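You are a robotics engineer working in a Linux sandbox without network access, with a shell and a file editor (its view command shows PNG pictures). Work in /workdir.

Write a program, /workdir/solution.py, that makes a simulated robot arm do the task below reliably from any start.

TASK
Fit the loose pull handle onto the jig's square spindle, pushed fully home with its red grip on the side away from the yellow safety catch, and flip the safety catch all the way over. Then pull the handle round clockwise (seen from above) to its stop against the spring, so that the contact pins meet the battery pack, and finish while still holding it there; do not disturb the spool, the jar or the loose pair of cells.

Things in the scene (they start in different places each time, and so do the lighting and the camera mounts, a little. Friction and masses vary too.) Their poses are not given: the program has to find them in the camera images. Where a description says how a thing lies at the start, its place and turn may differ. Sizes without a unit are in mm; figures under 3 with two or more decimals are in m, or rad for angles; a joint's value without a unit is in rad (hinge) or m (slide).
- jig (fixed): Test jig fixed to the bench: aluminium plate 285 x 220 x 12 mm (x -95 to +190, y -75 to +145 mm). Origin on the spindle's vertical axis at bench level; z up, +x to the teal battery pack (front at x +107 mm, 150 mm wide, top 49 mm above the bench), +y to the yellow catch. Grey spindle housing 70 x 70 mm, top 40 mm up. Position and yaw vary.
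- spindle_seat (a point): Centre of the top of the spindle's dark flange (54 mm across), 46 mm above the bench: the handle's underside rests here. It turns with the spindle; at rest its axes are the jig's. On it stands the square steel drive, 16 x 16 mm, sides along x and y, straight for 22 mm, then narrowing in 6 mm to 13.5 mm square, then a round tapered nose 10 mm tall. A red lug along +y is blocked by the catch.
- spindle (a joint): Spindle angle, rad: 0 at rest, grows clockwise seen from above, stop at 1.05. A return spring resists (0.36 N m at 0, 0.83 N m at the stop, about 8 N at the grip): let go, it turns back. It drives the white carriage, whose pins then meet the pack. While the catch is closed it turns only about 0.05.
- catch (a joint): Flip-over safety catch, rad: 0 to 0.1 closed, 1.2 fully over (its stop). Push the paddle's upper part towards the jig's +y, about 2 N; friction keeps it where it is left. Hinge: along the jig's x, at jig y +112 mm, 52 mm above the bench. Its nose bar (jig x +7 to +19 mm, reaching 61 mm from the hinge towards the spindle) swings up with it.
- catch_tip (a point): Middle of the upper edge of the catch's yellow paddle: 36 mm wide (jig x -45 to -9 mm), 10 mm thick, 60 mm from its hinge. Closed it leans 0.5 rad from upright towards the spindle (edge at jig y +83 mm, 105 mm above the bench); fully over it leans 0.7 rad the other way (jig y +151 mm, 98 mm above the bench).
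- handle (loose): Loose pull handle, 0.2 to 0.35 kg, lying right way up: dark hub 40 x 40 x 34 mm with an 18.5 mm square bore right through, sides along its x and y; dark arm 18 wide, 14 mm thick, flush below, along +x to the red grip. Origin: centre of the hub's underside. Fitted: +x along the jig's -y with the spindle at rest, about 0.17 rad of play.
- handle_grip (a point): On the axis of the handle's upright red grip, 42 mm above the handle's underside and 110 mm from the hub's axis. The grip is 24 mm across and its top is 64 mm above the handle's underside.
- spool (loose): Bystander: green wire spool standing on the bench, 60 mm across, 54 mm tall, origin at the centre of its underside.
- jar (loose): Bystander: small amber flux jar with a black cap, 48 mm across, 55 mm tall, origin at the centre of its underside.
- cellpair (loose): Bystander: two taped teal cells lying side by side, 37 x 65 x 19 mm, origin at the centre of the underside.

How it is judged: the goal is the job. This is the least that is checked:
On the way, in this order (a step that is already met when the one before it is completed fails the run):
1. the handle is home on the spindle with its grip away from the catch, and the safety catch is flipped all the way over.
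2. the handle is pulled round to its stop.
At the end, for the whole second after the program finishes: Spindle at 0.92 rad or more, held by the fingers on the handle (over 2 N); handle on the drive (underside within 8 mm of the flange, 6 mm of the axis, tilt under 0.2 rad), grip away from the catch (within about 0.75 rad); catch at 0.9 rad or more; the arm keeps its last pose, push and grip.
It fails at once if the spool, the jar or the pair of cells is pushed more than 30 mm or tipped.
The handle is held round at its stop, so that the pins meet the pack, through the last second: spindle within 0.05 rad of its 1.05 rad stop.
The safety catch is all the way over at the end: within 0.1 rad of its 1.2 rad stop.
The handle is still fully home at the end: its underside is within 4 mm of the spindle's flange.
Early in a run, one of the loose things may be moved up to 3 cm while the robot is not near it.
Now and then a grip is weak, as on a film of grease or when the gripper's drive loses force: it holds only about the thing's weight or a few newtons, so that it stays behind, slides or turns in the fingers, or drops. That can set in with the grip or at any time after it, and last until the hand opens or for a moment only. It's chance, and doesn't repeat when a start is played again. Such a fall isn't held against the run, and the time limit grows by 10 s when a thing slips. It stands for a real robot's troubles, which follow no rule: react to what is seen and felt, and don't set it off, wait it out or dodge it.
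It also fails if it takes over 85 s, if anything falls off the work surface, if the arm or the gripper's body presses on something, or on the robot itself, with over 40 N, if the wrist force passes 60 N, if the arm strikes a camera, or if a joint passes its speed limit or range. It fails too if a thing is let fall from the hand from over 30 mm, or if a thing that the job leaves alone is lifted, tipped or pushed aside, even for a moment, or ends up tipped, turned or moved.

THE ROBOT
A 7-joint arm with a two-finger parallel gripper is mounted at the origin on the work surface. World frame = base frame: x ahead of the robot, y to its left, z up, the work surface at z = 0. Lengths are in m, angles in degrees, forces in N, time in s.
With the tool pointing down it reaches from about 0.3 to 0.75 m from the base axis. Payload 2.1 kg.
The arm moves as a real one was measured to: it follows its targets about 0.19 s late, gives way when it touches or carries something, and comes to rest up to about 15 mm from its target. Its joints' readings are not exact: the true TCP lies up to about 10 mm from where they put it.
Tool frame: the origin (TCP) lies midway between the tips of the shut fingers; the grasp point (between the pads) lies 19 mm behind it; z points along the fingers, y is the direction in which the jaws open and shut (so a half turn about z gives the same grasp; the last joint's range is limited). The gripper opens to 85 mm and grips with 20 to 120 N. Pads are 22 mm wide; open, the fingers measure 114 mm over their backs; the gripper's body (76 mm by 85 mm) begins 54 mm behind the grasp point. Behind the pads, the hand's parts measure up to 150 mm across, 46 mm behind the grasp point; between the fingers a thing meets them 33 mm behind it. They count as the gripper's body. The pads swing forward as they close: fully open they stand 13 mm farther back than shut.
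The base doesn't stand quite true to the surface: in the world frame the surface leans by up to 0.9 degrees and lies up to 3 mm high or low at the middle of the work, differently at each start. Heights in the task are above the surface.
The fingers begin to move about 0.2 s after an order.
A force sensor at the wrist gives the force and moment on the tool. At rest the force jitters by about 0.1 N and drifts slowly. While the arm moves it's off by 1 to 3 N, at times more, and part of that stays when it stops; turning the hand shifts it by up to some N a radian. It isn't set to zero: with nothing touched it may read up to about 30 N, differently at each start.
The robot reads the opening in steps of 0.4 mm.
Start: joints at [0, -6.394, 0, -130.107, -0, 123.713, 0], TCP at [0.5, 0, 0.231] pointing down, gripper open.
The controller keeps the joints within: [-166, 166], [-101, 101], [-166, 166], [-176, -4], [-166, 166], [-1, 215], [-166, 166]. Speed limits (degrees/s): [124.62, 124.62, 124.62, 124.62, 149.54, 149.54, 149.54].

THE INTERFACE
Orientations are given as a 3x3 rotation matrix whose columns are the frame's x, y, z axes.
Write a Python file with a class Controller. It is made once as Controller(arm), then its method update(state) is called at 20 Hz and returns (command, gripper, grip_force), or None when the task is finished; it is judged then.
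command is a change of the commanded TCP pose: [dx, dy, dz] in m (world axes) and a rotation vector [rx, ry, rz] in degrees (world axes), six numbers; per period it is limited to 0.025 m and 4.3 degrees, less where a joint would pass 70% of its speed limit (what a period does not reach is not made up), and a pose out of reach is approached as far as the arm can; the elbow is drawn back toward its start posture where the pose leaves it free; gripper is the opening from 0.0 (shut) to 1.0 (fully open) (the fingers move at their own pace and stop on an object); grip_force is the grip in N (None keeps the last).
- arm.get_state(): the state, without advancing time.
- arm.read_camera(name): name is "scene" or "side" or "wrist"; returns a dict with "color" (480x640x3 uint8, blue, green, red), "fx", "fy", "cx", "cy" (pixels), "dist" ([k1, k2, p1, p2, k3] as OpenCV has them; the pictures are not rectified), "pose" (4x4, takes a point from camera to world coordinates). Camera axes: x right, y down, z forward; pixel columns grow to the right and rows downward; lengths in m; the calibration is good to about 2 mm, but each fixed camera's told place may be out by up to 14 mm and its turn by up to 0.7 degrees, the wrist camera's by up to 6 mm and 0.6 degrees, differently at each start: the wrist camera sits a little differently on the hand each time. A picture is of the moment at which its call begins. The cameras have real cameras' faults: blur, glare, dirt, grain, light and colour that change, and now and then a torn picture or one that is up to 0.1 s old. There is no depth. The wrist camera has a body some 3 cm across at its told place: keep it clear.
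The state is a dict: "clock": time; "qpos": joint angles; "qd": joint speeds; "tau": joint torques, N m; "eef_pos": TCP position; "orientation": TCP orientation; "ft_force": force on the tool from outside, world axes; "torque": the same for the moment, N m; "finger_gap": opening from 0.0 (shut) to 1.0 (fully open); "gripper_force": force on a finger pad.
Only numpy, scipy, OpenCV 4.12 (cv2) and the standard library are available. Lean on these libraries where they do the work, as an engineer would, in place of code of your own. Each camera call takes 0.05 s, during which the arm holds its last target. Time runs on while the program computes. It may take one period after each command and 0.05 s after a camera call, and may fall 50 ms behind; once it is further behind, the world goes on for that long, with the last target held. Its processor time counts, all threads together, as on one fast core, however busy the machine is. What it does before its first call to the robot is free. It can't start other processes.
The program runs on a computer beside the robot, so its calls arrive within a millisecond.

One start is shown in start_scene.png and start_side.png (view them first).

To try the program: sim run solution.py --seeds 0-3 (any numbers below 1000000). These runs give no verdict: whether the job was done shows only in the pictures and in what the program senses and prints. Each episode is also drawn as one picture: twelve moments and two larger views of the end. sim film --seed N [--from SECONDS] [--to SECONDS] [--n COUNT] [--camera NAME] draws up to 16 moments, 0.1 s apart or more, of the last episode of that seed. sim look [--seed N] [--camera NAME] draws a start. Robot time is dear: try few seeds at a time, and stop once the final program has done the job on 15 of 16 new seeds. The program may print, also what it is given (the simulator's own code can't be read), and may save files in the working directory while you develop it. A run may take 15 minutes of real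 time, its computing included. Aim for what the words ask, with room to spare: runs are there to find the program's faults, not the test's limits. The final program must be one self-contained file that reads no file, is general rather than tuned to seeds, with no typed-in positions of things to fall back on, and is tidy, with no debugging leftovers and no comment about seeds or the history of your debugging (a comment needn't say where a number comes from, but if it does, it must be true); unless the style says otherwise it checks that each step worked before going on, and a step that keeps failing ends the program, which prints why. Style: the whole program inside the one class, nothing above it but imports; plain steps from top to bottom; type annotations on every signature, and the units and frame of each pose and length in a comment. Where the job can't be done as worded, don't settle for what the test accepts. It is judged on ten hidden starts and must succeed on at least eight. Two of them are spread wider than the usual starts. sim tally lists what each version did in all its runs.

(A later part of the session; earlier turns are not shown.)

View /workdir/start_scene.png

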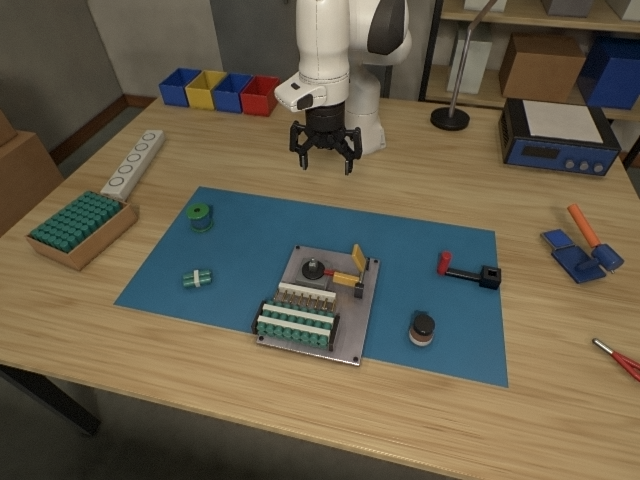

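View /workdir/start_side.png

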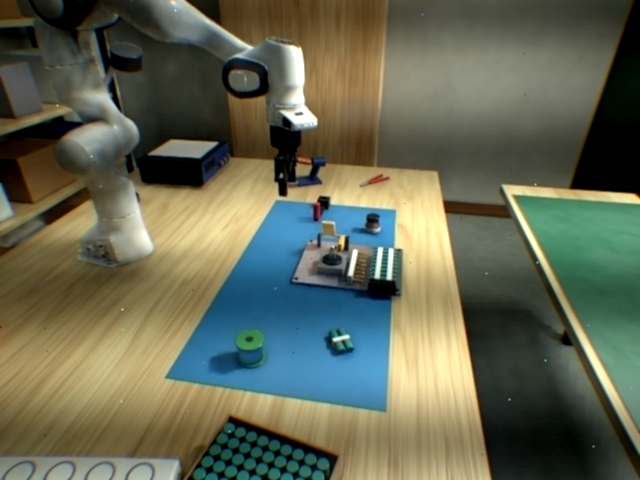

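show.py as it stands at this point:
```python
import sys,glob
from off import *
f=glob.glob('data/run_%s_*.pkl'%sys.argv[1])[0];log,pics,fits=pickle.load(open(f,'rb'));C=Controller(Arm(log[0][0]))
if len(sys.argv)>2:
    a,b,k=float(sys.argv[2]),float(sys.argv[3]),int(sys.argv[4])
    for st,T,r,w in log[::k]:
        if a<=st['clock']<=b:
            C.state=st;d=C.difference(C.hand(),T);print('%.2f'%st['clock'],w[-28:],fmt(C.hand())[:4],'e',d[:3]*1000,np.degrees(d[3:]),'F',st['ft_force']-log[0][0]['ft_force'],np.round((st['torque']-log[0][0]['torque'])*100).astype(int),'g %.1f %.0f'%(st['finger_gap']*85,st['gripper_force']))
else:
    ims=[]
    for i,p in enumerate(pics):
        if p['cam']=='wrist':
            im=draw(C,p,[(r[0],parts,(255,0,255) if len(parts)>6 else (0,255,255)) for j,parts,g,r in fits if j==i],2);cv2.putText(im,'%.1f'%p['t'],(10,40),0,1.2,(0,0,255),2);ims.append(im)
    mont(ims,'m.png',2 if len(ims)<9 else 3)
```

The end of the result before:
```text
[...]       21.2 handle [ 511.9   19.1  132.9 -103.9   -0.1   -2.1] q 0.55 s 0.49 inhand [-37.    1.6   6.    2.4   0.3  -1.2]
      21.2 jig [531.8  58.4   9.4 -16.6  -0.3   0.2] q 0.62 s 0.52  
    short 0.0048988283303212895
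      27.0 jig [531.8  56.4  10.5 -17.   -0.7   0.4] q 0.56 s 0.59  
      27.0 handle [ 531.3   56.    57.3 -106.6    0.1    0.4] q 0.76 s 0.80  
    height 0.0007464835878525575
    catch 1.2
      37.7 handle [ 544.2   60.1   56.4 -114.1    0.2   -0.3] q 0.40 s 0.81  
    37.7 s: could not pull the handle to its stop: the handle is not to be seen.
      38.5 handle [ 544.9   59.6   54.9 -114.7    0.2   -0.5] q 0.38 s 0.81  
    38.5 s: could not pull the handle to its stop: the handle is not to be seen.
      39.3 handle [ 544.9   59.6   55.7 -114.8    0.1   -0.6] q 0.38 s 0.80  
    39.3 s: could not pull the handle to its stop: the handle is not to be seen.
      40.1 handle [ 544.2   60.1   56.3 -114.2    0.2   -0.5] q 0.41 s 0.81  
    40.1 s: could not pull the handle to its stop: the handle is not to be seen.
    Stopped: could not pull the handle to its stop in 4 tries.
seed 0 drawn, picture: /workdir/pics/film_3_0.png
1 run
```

```bash
cd /workdir; python3 show.py 2; python3 show.py 2 8 34 4 | cut -c1-170
```

View /workdir/m.png

```text
8.11 fit_handle/pick_handle/move [ 631.1 -182.5   54.8   97.7] e [-3.5 10.1 12.4] [0.4 1.7 0.9] F [-4.8 -3.1  0.4] [  4 -25  -6] g 44.2 0
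8.31 fit_handle/pick_handle/push [ 629.1 -196.5   33.9   96.7] e [-5.5 -3.9 -4.8] [-0.   1.3 -0.2] F [-4.9 -4.3 -1.8] [ -8 -29  -6] g 44.2 0
8.51 fit_handle/pick_handle/push [ 640.1 -200.3   43.2   96.5] e [ 5.5 -7.7  9.6] [-0.3 -0.  -0.4] F [-4.4 -3.1  0.6] [ -6 -28  -5] g 44.2 0
8.71 fit_handle/pick_handle/push [ 640.7 -190.6   40.8   97.1] e [ 6.1  2.  12.1] [-0.2  0.2  0.3] F [-4.5 -4.1  1.2] [  4 -21  -5] g 44.2 0
8.91 fit_handle/pick_handle/push [ 632.9 -187.1   28.3   97.3] e [-1.7  5.5  4.6] [-0.   0.9  0.4] F [-4.9 -3.4  0. ] [  7 -23  -6] g 44.2 0
9.11 fit_handle/pick_handle/push [ 633.5 -196.9   25.1   96.6] e [-1.1 -4.3  6.4] [-0.5  0.2 -0.2] F [-5.7 -4.  -0.4] [ -3 -16  -5] g 44.2 0
9.31 fit_handle/pick_handle/push [ 639.9 -199.    29.9   96.6] e [ 5.3 -6.4 16.2] [-0.8 -0.6 -0.2] F [-4.9 -4.1  0.8] [  1 -12  -5] g 44.2 0
9.51 fit_handle/pick_handle/push [ 632.1 -190.6   14.5   97.1] e [-2.5  2.   5.8] [-0.4  0.6  0.2] F [-5.3 -3.1 -0.3] [  3 -19  -5] g 44.2 0
9.71 fit_handle/pick_handle/move [ 633.4 -189.7    8.3   97.2] e [-1.2  3.  -1.7] [-0.5  0.2  0.4] F [-5.3 -3.3 -1. ] [  5 -19  -4] g 44.2 0
9.91 fit_handle/pick_handle/move [ 647.9 -193.9   21.8   96.7] e [13.3 -1.3 11.8] [-0.7 -1.7 -0.2] F [-4.2 -3.3  0.4] [  0 -26  -5] g 44.2 0
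10.11 fit_handle/pick_handle/move [ 638.3 -190.5   16.9   96.4] e [3.7 2.1 6.9] [ 0.  -0.1 -0.5] F [-3.9 -4.   1. ] [  0 -22  -5] g 44.2 0
10.31 fit_handle/pick_handle/move [ 628.6 -188.     6.    96.7] e [-6.   4.6 -4. ] [ 0.4  1.  -0.2] F [-6.7 -2.4 10.8] [51  5 -1] g 44.2 6
10.51 fit_handle/pick_handle/move [ 629.1 -188.5    6.3   97.1] e [-5.5  4.2 -3.7] [0.4 0.9 0.2] F [-9.7 -0.1  6.4] [ 96 107   4] g 44.2 3
10.71 fit_handle/pick_handle/move [ 636.4 -197.3    9.9   96.8] e [ 1.8 -4.7 -0.1] [-0.4 -0.7 -0.1] F [-4.4 -4.1  0.6] [ -1 -20  -5] g 44.2 0
10.91 fit_handle/pick_handle/move [ 638.1 -201.4   12.1   96.5] e [ 3.5 -8.8  2.1] [-0.6 -0.9 -0.3] F [-4.2 -4.6  0.1] [ -8 -14  -4] g 44.2 0
11.11 fit_handle/pick_handle/move [ 636.9 -189.2    9.1   97.3] e [ 2.3  3.4 -0.9] [ 0.1 -0.2  0.4] F [-4.8 -3.8 -0.4] [  2 -20  -5] g 44.2 0
11.31 andle/pick_handle/close/wait [ 635.3 -186.1    7.5   97.2] e [ 0.7  6.6 -2.4] [0.4 0.3 0.4] F [-4.7 -3.1 -0. ] [  9 -24  -5] g 44.2 0
11.51 andle/pick_handle/close/wait [ 632.1 -196.6    7.5   96.5] e [-2.5 -4.  -2.5] [ 0.   0.4 -0.4] F [-4.7 -3.9 -0.7] [ -6 -19  -5] g 38.2 0
11.71 andle/pick_handle/close/wait [ 632.5 -198.5    9.1   96.3] e [-2.1 -5.9 -0.9] [-0.   0.2 -0.6] F [-4.  -3.7 -1.6] [ -3 -33  -5] g 15.3 91
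11.91 ndle/pick_handle/travel/move [ 632.2 -198.4    8.7   96.3] e [-2.4 -5.8 -3.9] [ 0.   0.3 -0.6] F [-4.8 -3.5 -0.1] [  0 -24  -5] g 15.3 91
12.11 ndle/pick_handle/travel/move [ 633.3 -194.9    8.9   96.5] e [ -1.3  -2.2 -17.8] [ 0.1  0.2 -0.3] F [-4.7 -4.6 -2.1] [-20 -20  -6] g 15.3 91
12.31 ndle/pick_handle/travel/move [ 636.1 -183.7   14.2   97.4] e [  1.5   8.9 -17.8] [0.4 0.4 0.6] F [-4.6 -2.8 -3.3] [ 11 -24  -5] g 15.3 91
12.51 it_handle/pick_handle/travel [ 636.4 -189.5   26.8   97.1] e [ 1.8  3.1 -5.2] [-0.   0.2  0.2] F [-4.8 -2.2 -2.9] [  6 -23  -5] g 15.3 91
12.71 it_handle/pick_handle/travel [ 634.2 -201.1   33.4   96.4] e [-0.4 -8.5  1.4] [-0.3  0.  -0.5] F [-4.9 -4.5 -2.4] [ -5 -19  -4] g 15.3 91
12.91 ndle/pick_handle/travel/wait [ 635.7 -195.7   34.3   97. ] e [ 1.1 -3.   2.4] [-0.  -0.1  0.1] F [-4.7 -3.6 -3.2] [  6 -21  -5] g 15.3 91
13.26 dle/place_handle/travel/move [ 637.3 -188.8   34.2   97.5] e [  2.7   3.8 -16.9] [ 0.2 -0.1  0.6] F [-4.3 -3.  -3. ] [ 10 -24  -5] g 15.3 91
13.46 dle/place_handle/travel/move [ 633.5 -196.7   42.    96.7] e [ -1.   -4.  -53.1] [ 0.   0.2 -0.2] F [-4.9 -3.2 -3.7] [ -1 -20  -5] g 15.3 91
13.66 dle/place_handle/travel/move [ 631.5 -200.1   78.7   96.3] e [ -3.1  -7.5 -50.8] [ 0.   0.3 -0.6] F [-5.2 -4.8 -3.7] [-13 -18  -5] g 15.3 91
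13.86 dle/place_handle/travel/move [ 635.9 -188.4  128.6   97.2] e [ 2.5  2.6 -6.7] [ 0.1 -0.5  2.3] F [-5.8 -2.8 -1.9] [ 12 -13  -5] g 15.3 91
14.06 dle/place_handle/travel/move [ 639.6 -187.1  151.3   95.5] e [13.5 -5.6 16. ] [-0.4 -1.4 12.1] F [-4.4 -2.5 -0.8] [  7 -17  -3] g 15.3 91
14.26 dle/place_handle/travel/move [ 630.  -187.2  140.8   85.9] e [ 13.6 -18.4   5.5] [-0.3 -0.3 17.9] F [-4.6 -4.  -3.5] [ -7 -13  -5] g 15.3 91
14.46 dle/place_handle/travel/move [ 621.8 -175.8  127.1   71.9] e [ 15.1 -19.6  -8.2] [-0.3  0.6 19.4] F [-4.1 -2.3 -3.8] [ -3 -20  -7] g 15.3 91
14.66 dle/place_handle/travel/move [ 614.4 -159.3  125.2   57. ] e [ 17.4 -15.9 -10.1] [-0.5  0.8 19.9] F [-4.1 -1.1 -3.5] [  5 -21  -6] g 15.3 91
14.86 dle/place_handle/travel/move [ 603.9 -145.8  132.7   41.4] e [ 16.6 -15.   -2.5] [-0.8  0.5 19.8] F [-3.5 -0.8 -3.7] [  5 -16  -5] g 15.3 91
15.06 dle/place_handle/travel/move [ 590.9 -134.5  139.    25.6] e [ 13.3 -16.4   3.7] [-0.9  0.3 19.5] F [-2.2  0.3 -1.8] [ 2 -9 -3] g 15.3 91
15.26 dle/place_handle/travel/move [ 578.1 -122.3  139.3   10. ] e [ 10.2 -17.    4.1] [-0.9  0.2 19.2] F [-1.1  0.  -3.3] [ 3 -5  0] g 15.3 91
15.46 dle/place_handle/travel/move [ 567.4 -108.8  136.4   -5.5] e [  9.2 -16.1   1.1] [-0.8  0.2 19.2] F [ 0.8  0.9 -2.2] [ 5 -3  0] g 15.3 91
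15.66 dle/place_handle/travel/move [558.7 -95.1 134.2 -20.9] e [ 10.2 -15.1  -1.1] [-0.7  0.2 19.2] F [ 2.8 -1.2 -3.7] [ 8 -2  4] g 15.3 91
15.86 dle/place_handle/travel/move [550.4 -81.9 134.  -36.4] e [ 11.6 -14.6  -1.3] [-0.5  0.1 19.1] F [ 2.8 -0.7 -3.6] [ 9 -3  7] g 15.3 91
16.06 dle/place_handle/travel/move [541.4 -68.9 134.8 -51.9] e [ 12.3 -14.3  -0.5] [-0.3  0.1 19. ] F [ 3.8 -2.5 -2.7] [10 -1  8] g 15.3 91
16.26 dle/place_handle/travel/move [531.5 -56.2 135.3 -67.5] e [ 12.1 -14.3   0.1] [-0.   0.1 18.9] F [ 3.5 -3.5 -3.4] [12 -2 11] g 15.3 91
16.46 dle/place_handle/travel/move [521.  -44.4 135.4 -82.8] e [ 10.9 -14.7   0.1] [-0.   0.3 18.4] F [ 2.6 -4.7 -2.3] [15 -4 12] g 15.3 91
16.66 dle/place_handle/travel/move [510.7 -33.4 135.3 -97. ] e [ 4.6 -9.   0. ] [-0.6  0.7 10.6] F [ 2.5 -4.8 -2.6] [19 -4 11] g 15.3 91
16.86 t_handle/place_handle/travel [ 505.   -25.1  135.8 -105.5] e [-1.1 -0.6  0.5] [-0.5  0.6  2.2] F [ 2.9 -5.2 -2.7] [30 -5 11] g 15.3 91
17.06 dle/place_handle/travel/wait [ 504.1  -26.3  136.  -107.8] e [-2.  -1.8  0.7] [-0.4  0.2 -0.1] F [ 2.9 -5.8 -2.3] [22 -7 13] g 15.3 91
17.41 fit_handle/place_handle/move [ 502.7  -30.5  134.5 -108.7] e [-3.9 -8.  -0.1] [-0.4  0.3 -1.1] F [ 2.8 -5.9 -3.2] [19 -6 13] g 15.3 91
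17.61 fit_handle/place_handle/move [ 503.5  -22.6  134.3 -107.9] e [ -6.3 -12.    3.5] [-0.3  0.5 -0.3] F [ 2.4 -5.  -3.2] [18  1 14] g 15.3 91
17.81 fit_handle/place_handle/move [ 509.4   -7.6  133.1 -106.9] e [ -4.5 -12.8   7.5] [-0.2 -0.   0.5] F [ 2.7 -5.7 -2.7] [22 -3 14] g 15.3 91
18.01 fit_handle/place_handle/move [ 514.4    4.8  130.  -106.9] e [ -3.2 -14.2   8.9] [-0.1 -0.2  0.5] F [ 2.4 -5.3 -2.8] [20  1 14] g 15.3 91
18.21 fit_handle/place_handle/push [ 517.3   15.9  124.  -107.1] e [-1.4 -7.2  4.1] [-0.  -0.1  0.3] F [ 2.1 -5.7 -3.5] [24  2 14] g 15.3 91
18.41 fit_handle/place_handle/push [ 517.7   21.1  118.5 -107.3] e [-1.  -2.   4.7] [-0.   0.2  0.1] F [ 2.5 -5.5 -2.3] [24  2 14] g 15.3 91
18.61 fit_handle/place_handle/push [ 515.    21.   110.2 -107.3] e [-3.8 -2.1  2.3] [-0.1  1.  -0. ] F [ 2.2 -5.3 -3.3] [19  1 13] g 15.3 91
18.81 fit_handle/place_handle/push [ 518.9   21.7  107.1 -107.4] e [ 0.1 -1.3  5.2] [-0.1  0.4 -0. ] F [ 3.1 -4.9 -2.8] [20 -3 14] g 15.3 91
19.01 fit_handle/place_handle/push [ 521.    23.   106.4 -107.4] e [ 2.2 -0.  10.5] [-0.   0.2 -0. ] F [ 2.7 -6.  -2.6] [21 -4 13] g 15.3 91
19.21 fit_handle/place_handle/push [ 512.4   23.2   92.7 -107.3] e [-6.4  0.2  2.9] [-0.1  1.6 -0. ] F [ 1.3 -5.5  0.9] [37 -8  8] g 15.3 91
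19.41 fit_handle/place_handle/push [ 517.    23.4   90.4 -107.4] e [-1.8  0.4  6.6] [-0.1  0.8 -0. ] F [ 2.2 -5.7 -3.6] [21  0 12] g 15.3 91
19.61 fit_handle/place_handle/push [ 523.7   23.7   90.8 -107.4] e [ 4.8  0.6 12.9] [-0.1  0.1 -0. ] F [ 4.  -5.1 -2.2] [ 20 -15  14] g 15.3 91
19.81 dle/place_handle/travel/move [ 517.    23.2   77.8 -107.4] e [-1.9  0.1  1.9] [-0.2  1.2 -0. ] F [ 0.2 -6.9 11.8] [55 42 24] g 15.3 93
20.01 dle/place_handle/travel/move [ 519.    23.4   77.9 -107.4] e [  0.1   0.3 -32.6] [-0.1  0.8 -0. ] F [ 3.1 -3.8 -3.5] [ 67 -17  14] g 15.3 91
20.21 dle/place_handle/travel/move [ 518.7   21.1   92.6 -107.7] e [ -0.2  -2.  -42.7] [-0.1  0.7 -0.3] F [ 1.8 -5.7 -4. ] [21  4 14] g 15.3 91
20.41 dle/place_handle/travel/move [ 519.5   18.6  126.9 -108. ] e [ 8.6 25.2 -8.4] [-0.1 -0.7 -0.5] F [ 2.7 -4.3 -1.6] [30 -1 14] g 15.3 91
20.61 t_handle/place_handle/travel [ 515.2    0.2  141.4 -108.4] e [ 9.1 24.6  6.2] [-0.2 -0.9 -0.7] F [ 3.7 -4.4 -2.6] [34 -4 14] g 15.3 91
20.81 t_handle/place_handle/travel [ 507.   -28.9  138.2 -108.3] e [ 0.9 -4.4  2.9] [-0.3 -0.1 -0.6] F [ 1.9 -8.4 -2.9] [-15  -3  13] g 15.3 91
21.01 dle/place_handle/travel/wait [ 501.   -22.1  131.4 -107. ] e [-5.1  2.4 -3.9] [-0.2  0.7  0.7] F [ 2.  -5.1 -3.2] [23 -7 12] g 15.3 91
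21.44 fit_handle/place_handle/move [ 500.1  -16.   127.  -106.3] e [-7.   4.4 -6.9] [-0.2  1.   1.5] F [ 2.1 -5.4 -2.8] [20  0 13] g 15.3 91
21.64 fit_handle/place_handle/move [ 509.6  -16.5  131.9 -106.6] e [ -0.9 -10.1   2.6] [-0.1 -0.1  1.5] F [ 2.7 -4.9 -3.3] [18 -1 13] g 15.3 91
21.84 fit_handle/place_handle/move [ 519.   -11.8  138.5 -107.5] e [  4.6 -21.4  14.5] [ 0.1 -0.9  1.1] F [ 4.1 -6.  -1.5] [10 -7 14] g 15.3 91
22.04 fit_handle/place_handle/move [ 514.5    4.4  129.8 -108.2] e [ -2.9 -17.2   9.7] [0.4 0.4 0.8] F [ 2.8 -5.7 -1.6] [19 -4 13] g 15.3 91
22.24 fit_handle/place_handle/push [ 506.8   21.4  112.4 -108.7] e [-11.1  -2.2  -5.6] [0.4 1.8 0.2] F [ 1.5 -5.  -3.6] [29  3 12] g 15.3 91
22.44 fit_handle/place_handle/push [ 513.8   24.8  114.  -109. ] e [-4.1  1.2  2. ] [ 0.5  1.  -0. ] F [ 2.5 -4.7 -3.1] [27 -8 14] g 15.3 91
22.64 fit_handle/place_handle/push [ 522.8   18.5  119.9 -109.7] e [ 4.8 -5.2 13.9] [ 0.5  0.  -0.8] F [ 2.4 -6.4 -2.2] [13 -4 13] g 15.3 91
22.84 fit_handle/place_handle/push [ 518.8   19.5  110.4 -109.6] e [ 0.9 -4.2 10.5] [ 0.5  0.8 -0.7] F [ 3.4 -5.6 -3. ] [15 -1 13] g 15.3 91
23.04 fit_handle/place_handle/push [ 512.5   26.4   93.7 -109.3] e [-5.4  2.7 -0.3] [ 0.5  1.6 -0.3] F [ 1.7 -5.6 -3.6] [24  4 13] g 15.3 91
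23.24 fit_handle/place_handle/push [ 520.9   27.4   94.2 -109.3] e [2.9 3.7 6.2] [ 0.5  0.3 -0.3] F [ 2.2 -5.3 -2.7] [27 -3 14] g 15.3 91
23.44 fit_handle/place_handle/push [ 525.1   21.3   96.3 -110. ] e [ 7.1 -2.4 14.3] [ 0.5 -0.1 -1. ] F [ 3.4 -5.4 -1.4] [ 14 -18  14] g 15.3 91
23.64 fit_handle/place_handle/push [ 518.    21.9   83.6 -109.9] e [-0.1 -1.8  7.6] [ 0.5  0.7 -0.9] F [ 3.2 -4.  -2.3] [ 69 -29  12] g 15.3 91
23.84 fit_handle/place_handle/push [ 516.3   25.7   75.7 -109.6] e [-1.9  2.   5.7] [ 0.5  0.7 -0.6] F [ 3.7 -6.  -1.9] [ 13 -25  10] g 15.3 91
24.04 fit_handle/place_handle/push [ 517.6   25.7   72.1 -109.6] e [-0.6  2.   8.1] [ 0.5  0.5 -0.6] F [ 2.3 -5.1 -3.2] [23  0 15] g 15.3 91
24.24 fit_handle/place_handle/push [ 518.5   24.6   67.9 -109.7] e [0.4 0.9 9.9] [ 0.5  0.3 -0.7] F [ 2.4 -2.7 -1.6] [107  21  23] g 15.3 91
24.44 fit_handle/place_handle/push [ 518.4   24.7   61.7 -109.7] e [0.2 1.  9.7] [ 0.5  0.4 -0.7] F [ 2.6 -2.  -1.3] [134 -14  20] g 15.3 91
24.64 fit_handle/place_handle/move [ 518.8   25.    54.4 -109.6] e [0.5 1.1 6.1] [ 0.5  0.3 -0.6] F [-3.1 -3.4  9.8] [ 94 144  38] g 15.3 92
24.84 fit_handle/place_handle/move [ 518.9   25.    54.8 -109.6] e [0.1 0.  0.4] [ 0. -0.  0.] F [-0.6 -3.1  1.4] [93 86 34] g 15.3 91
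25.04 dle/place_handle/let_go/wait [ 518.9   25.    55.1 -109.6] e [0.2 0.  0.7] [ 0.  -0.1  0. ] F [-1.  -4.3 -2.6] [59 95 33] g 15.3 91
25.24 dle/place_handle/let_go/wait [ 523.3   24.9   58.7 -109.7] e [ 4.6 -0.1  4.3] [ 0.  -0.6 -0. ] F [ 3.2 -6.8  0.5] [23 -1 14] g 35.9 0
25.44 ndle/seat_handle/travel/move [ 527.9   24.9   63.3 -109.7] e [ 9.2 -0.1  6.2] [ 0.1 -1.2 -0.1] F [ 2.8 -5.6  0.2] [24  1 14] g 40.0 0
25.64 ndle/seat_handle/travel/move [ 526.    24.8   62.7 -109.7] e [  7.2  -0.2 -31.5] [ 0.  -0.8 -0.1] F [ 2.5 -5.6 -0.4] [23 -2 15] g 40.0 0
25.84 ndle/seat_handle/travel/move [ 517.5   24.4   74.2 -109.7] e [ -1.3  -0.6 -67.8] [-0.   0.9 -0.1] F [ 2.4 -6.2 -1.8] [24 -1 13] g 40.0 0
26.04 ndle/seat_handle/travel/move [ 517.    24.3  122.7 -109.7] e [  0.4   8.  -32. ] [-0.1  0.6 -0.4] F [ 2.2 -7.2  0.7] [23 -6 12] g 40.0 0
26.24 ndle/seat_handle/travel/move [ 515.6   17.4  159.  -110.2] e [ 10.7  47.2 -21. ] [-0.1 -0.9 -2.9] F [ 1.9 -4.3  1.3] [42 -3 13] g 40.0 0
26.44 it_handle/seat_handle/travel [ 506.6  -22.4  177.  -109.2] e [  6.1  24.6 -12.4] [-0.1 -0.4 -2.6] F [ 3.1 -7.1 -0.1] [19 -4 14] g 40.0 0
26.64 it_handle/seat_handle/travel [ 500.6  -52.3  188.3 -107.7] e [ 0.1 -5.3 -1.1] [ 0.  -0.4 -1.2] F [ 2.2 -7.7  0.8] [-4  0 14] g 40.0 0
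26.84 ndle/seat_handle/travel/wait [ 500.   -40.6  186.5 -106. ] e [-0.5  6.4 -2.9] [0.  0.  0.6] F [ 1.4 -5.1 -0.1] [27 -4 13] g 40.0 0
27.25 flip_catch/move [ 499.5  -35.4  185.7 -105.3] e [-2.5 -2.6 -0.6] [-0.   0.3  1.3] F [ 3.  -5.4 -0.3] [23 -6 11] g 40.0 0
27.45 flip_catch/move [ 500.4  -32.   184.8 -105.6] e [ -6.8 -49.4   9.4] [-0.1  0.5  1.1] F [ 2.8 -7.   1. ] [ 4 -6 13] g 26.9 0
27.65 flip_catch/move [ 503.9    2.5  175.3 -106.2] e [ -9.3 -72.2  12.2] [-0.3  0.8  0.7] F [ 2.4 -7.1  0.8] [ 8 -7 13] g 0.0 0
27.85 flip_catch/move [ 509.3   63.4  163.3 -106.5] e [ -7.4 -44.8   7.5] [-0.2  0.2  0.5] F [ 0.9 -5.2 -1.1] [31  9 12] g 0.0 0
28.05 flip_catch/move [ 522.7  107.1  166.8 -106.8] e [ 5.8 -3.4 17. ] [ 0.3 -1.4  0.2] F [ 3.1 -3.2  1.5] [49 -1 14] g 0.0 0
28.25 flip_catch/move [ 521.1  103.   155.9 -107.7] e [ 4.1 -7.6 25.2] [ 0.1 -0.3 -0.7] F [ 2.3 -6.   0. ] [21 -4 14] g 0.0 0
28.45 flip_catch/move [ 514.2   97.5  128.8 -107.6] e [ -2.7 -13.   19.9] [-0.4  1.3 -0.6] F [ 1.7 -6.5 -0.2] [19 -7 13] g 0.0 0
28.65 flip_catch/move [ 512.8  107.4  105.7 -106.7] e [-4.2 -3.1  9.5] [-0.4  1.2  0.3] F [ 3.2 -5.4 -0.3] [27 -8 13] g 0.0 0
28.85 flip_catch/move [ 514.9  113.9   93.9 -106.5] e [-2.1  3.4 -1.4] [-0.2  0.6  0.5] F [ 2.3 -5.4 -1.4] [29  2 13] g 0.0 0
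29.05 flip_catch/move [ 523.7  111.9  100.7 -107.3] e [6.7 1.4 5.4] [ 0.1 -1.1 -0.3] F [ 3.  -5.   0.4] [25 -3 14] g 0.0 0
29.25 flip_catch/move [ 526.2  106.   106.2 -107.9] e [ 9.2 -4.5 10.9] [ 0.1 -1.5 -1. ] F [ 3.3 -6.1  0.8] [ 16 -12  14] g 0.0 0
29.45 flip_catch/move [ 510.1  107.9   92.6 -107.4] e [-6.8 -2.6 -2.7] [-0.4  1.  -0.4] F [ 2.2 -5.7 -0. ] [22 -2 13] g 0.0 0
29.65 flip_catch/move [ 509.8  114.7   87.2 -106.7] e [-7.1  4.2 -8.1] [-0.3  0.8  0.3] F [ 1.4 -4.8 -1.7] [29 11 12] g 0.0 0
29.85 flip_catch/move [ 533.9  114.8  104.2 -107.2] e [16.9  4.3  8.9] [ 0.3 -2.2 -0.2] F [ 4.2 -4.4 -0.2] [24 -7 15] g 0.0 0
30.05 flip_catch/move [ 529.5  107.   106.8 -107.5] e [12.5 -3.5 11.4] [-0.1 -1.2 -0.6] F [ 3.6 -6.1  0.2] [16 -3 14] g 0.0 0
30.25 flip_catch/push [ 512.1  106.4   94.5 -106.9] e [-4.9 -4.1 -0.8] [-0.5  0.7  0.1] F [ 2.3 -5.6 -1. ] [23  0 13] g 0.0 0
30.45 flip_catch/push [ 507.5  112.2   90.4 -106.2] e [-12.1  -6.9  -5. ] [-0.6  1.1  0.8] F [ 2.3 -5.8 -0.6] [24 -2 13] g 0.0 0
30.65 flip_catch/push [ 514.8  120.2   92.7 -105.5] e [-7.4 -7.5 -2.8] [-0.4  0.6  1.5] F [ 2.4 -5.5 -0.3] [26 -5 13] g 0.0 0
30.85 flip_catch/push [ 522.2  127.7   95.  -105.1] e [-2.6 -8.6 -0.5] [-0.4  0.4  1.9] F [ 3.1 -5.   0.1] [24 -5 13] g 0.0 0
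31.05 flip_catch/push [ 526.6  134.7   95.7 -105. ] e [ -0.9 -10.3   0.1] [-0.3  0.4  1.9] F [ 2.8 -5.4 -0.3] [22 -5 12] g 0.0 0
31.25 flip_catch/push [ 528.   139.3   97.  -105.2] e [ -2.2 -14.2   1.4] [-0.4  0.6  1.8] F [ 2.2 -8.1  1.7] [-45  22  14] g -0.0 1
31.45 flip_catch/push [ 529.9  146.1   99.6 -105.3] e [ -2.8 -16.1   3.9] [-0.3  0.5  1.7] F [ 2.  -8.2  2.9] [-37   7  13] g -0.0 1
31.65 flip_catch/push [ 532.5  158.3   98.8 -105.2] e [ -2.9 -12.5   3. ] [-0.3  0.4  1.7] F [ 2.9 -7.   1.7] [-17  -4  12] g 0.0 1
31.85 flip_catch/push [ 534.8  169.9   96.  -105.2] e [-3.2 -9.4  0.2] [-0.2  0.4  1.7] F [ 2.5 -6.6  2.5] [-27   2  13] g 0.0 1
32.05 flip_catch/push [ 537.3  178.3   94.8 -105.3] e [-3.4 -9.7 -1.1] [-0.2  0.5  1.7] F [ 2.8 -6.9  1.3] [-24  -4  12] g 0.0 1
32.25 flip_catch/push [ 539.3  185.2   92.5 -105.3] e [ -4.  -11.4  -3.5] [-0.2  0.7  1.7] F [ 3.1 -7.7 -0.9] [-38  -5  14] g 0.0 1
32.45 flip_catch/push [ 540.2  189.3   91.9 -105.4] e [ -5.7 -15.9  -4.1] [-0.5  1.2  1.6] F [  1.5 -10.5  -0.5] [-112   27   14] g 0.0 2
32.65 flip_catch/push [ 540.3  189.9   92.4 -105.7] e [ -8.2 -23.9  -3.7] [-0.7  1.9  1.3] F [  0.5 -15.9  -0.5] [-250   54   19] g 0.0 4
32.85 flip_catch/move [ 540.9  190.4   92.7 -105.9] e [ -4.1 -12.8  -7.9] [-1.1  1.9  0.7] F [ -4.7 -20.6  -1.6] [-382  176   28] g 0.0 6
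33.05 flip_catch/move [ 542.   191.    95.2 -106.1] e [  3.9   9.  -14.4] [-0.6  0.4 -0.2] F [ 1.3 -8.4 -1. ] [-45  29  14] g -0.0 1
33.25 flip_catch/travel/move [ 548.4  196.4  110.9 -106. ] e [12.4 20.7 -5.6] [ 0.1 -1.4 -0.3] F [ 3.7 -5.3  0.1] [25 -3 14] g 0.0 0
33.45 flip_catch/travel/move [ 550.   195.9  122.4 -106.3] e [ 14.   20.2 -27.6] [ 0.4 -1.9 -0.6] F [ 2.7 -4.6 -0.8] [30 -5 14] g 0.0 0
33.65 flip_catch/travel/move [ 544.4  187.1  143.6 -106.6] e [  6.   48.2 -19.3] [-0.3 -0.3 -0.1] F [ 3.7 -4.7  0.7] [36 -5 13] g 0.0 0
33.85 flip_catch/travel [ 546.8  155.1  162.2 -106.8] e [ 7.  38.4 -8.3] [-0.2 -0.3  0.2] F [ 4.3 -5.9  1. ] [36 -4 13] g 0.0 0
```

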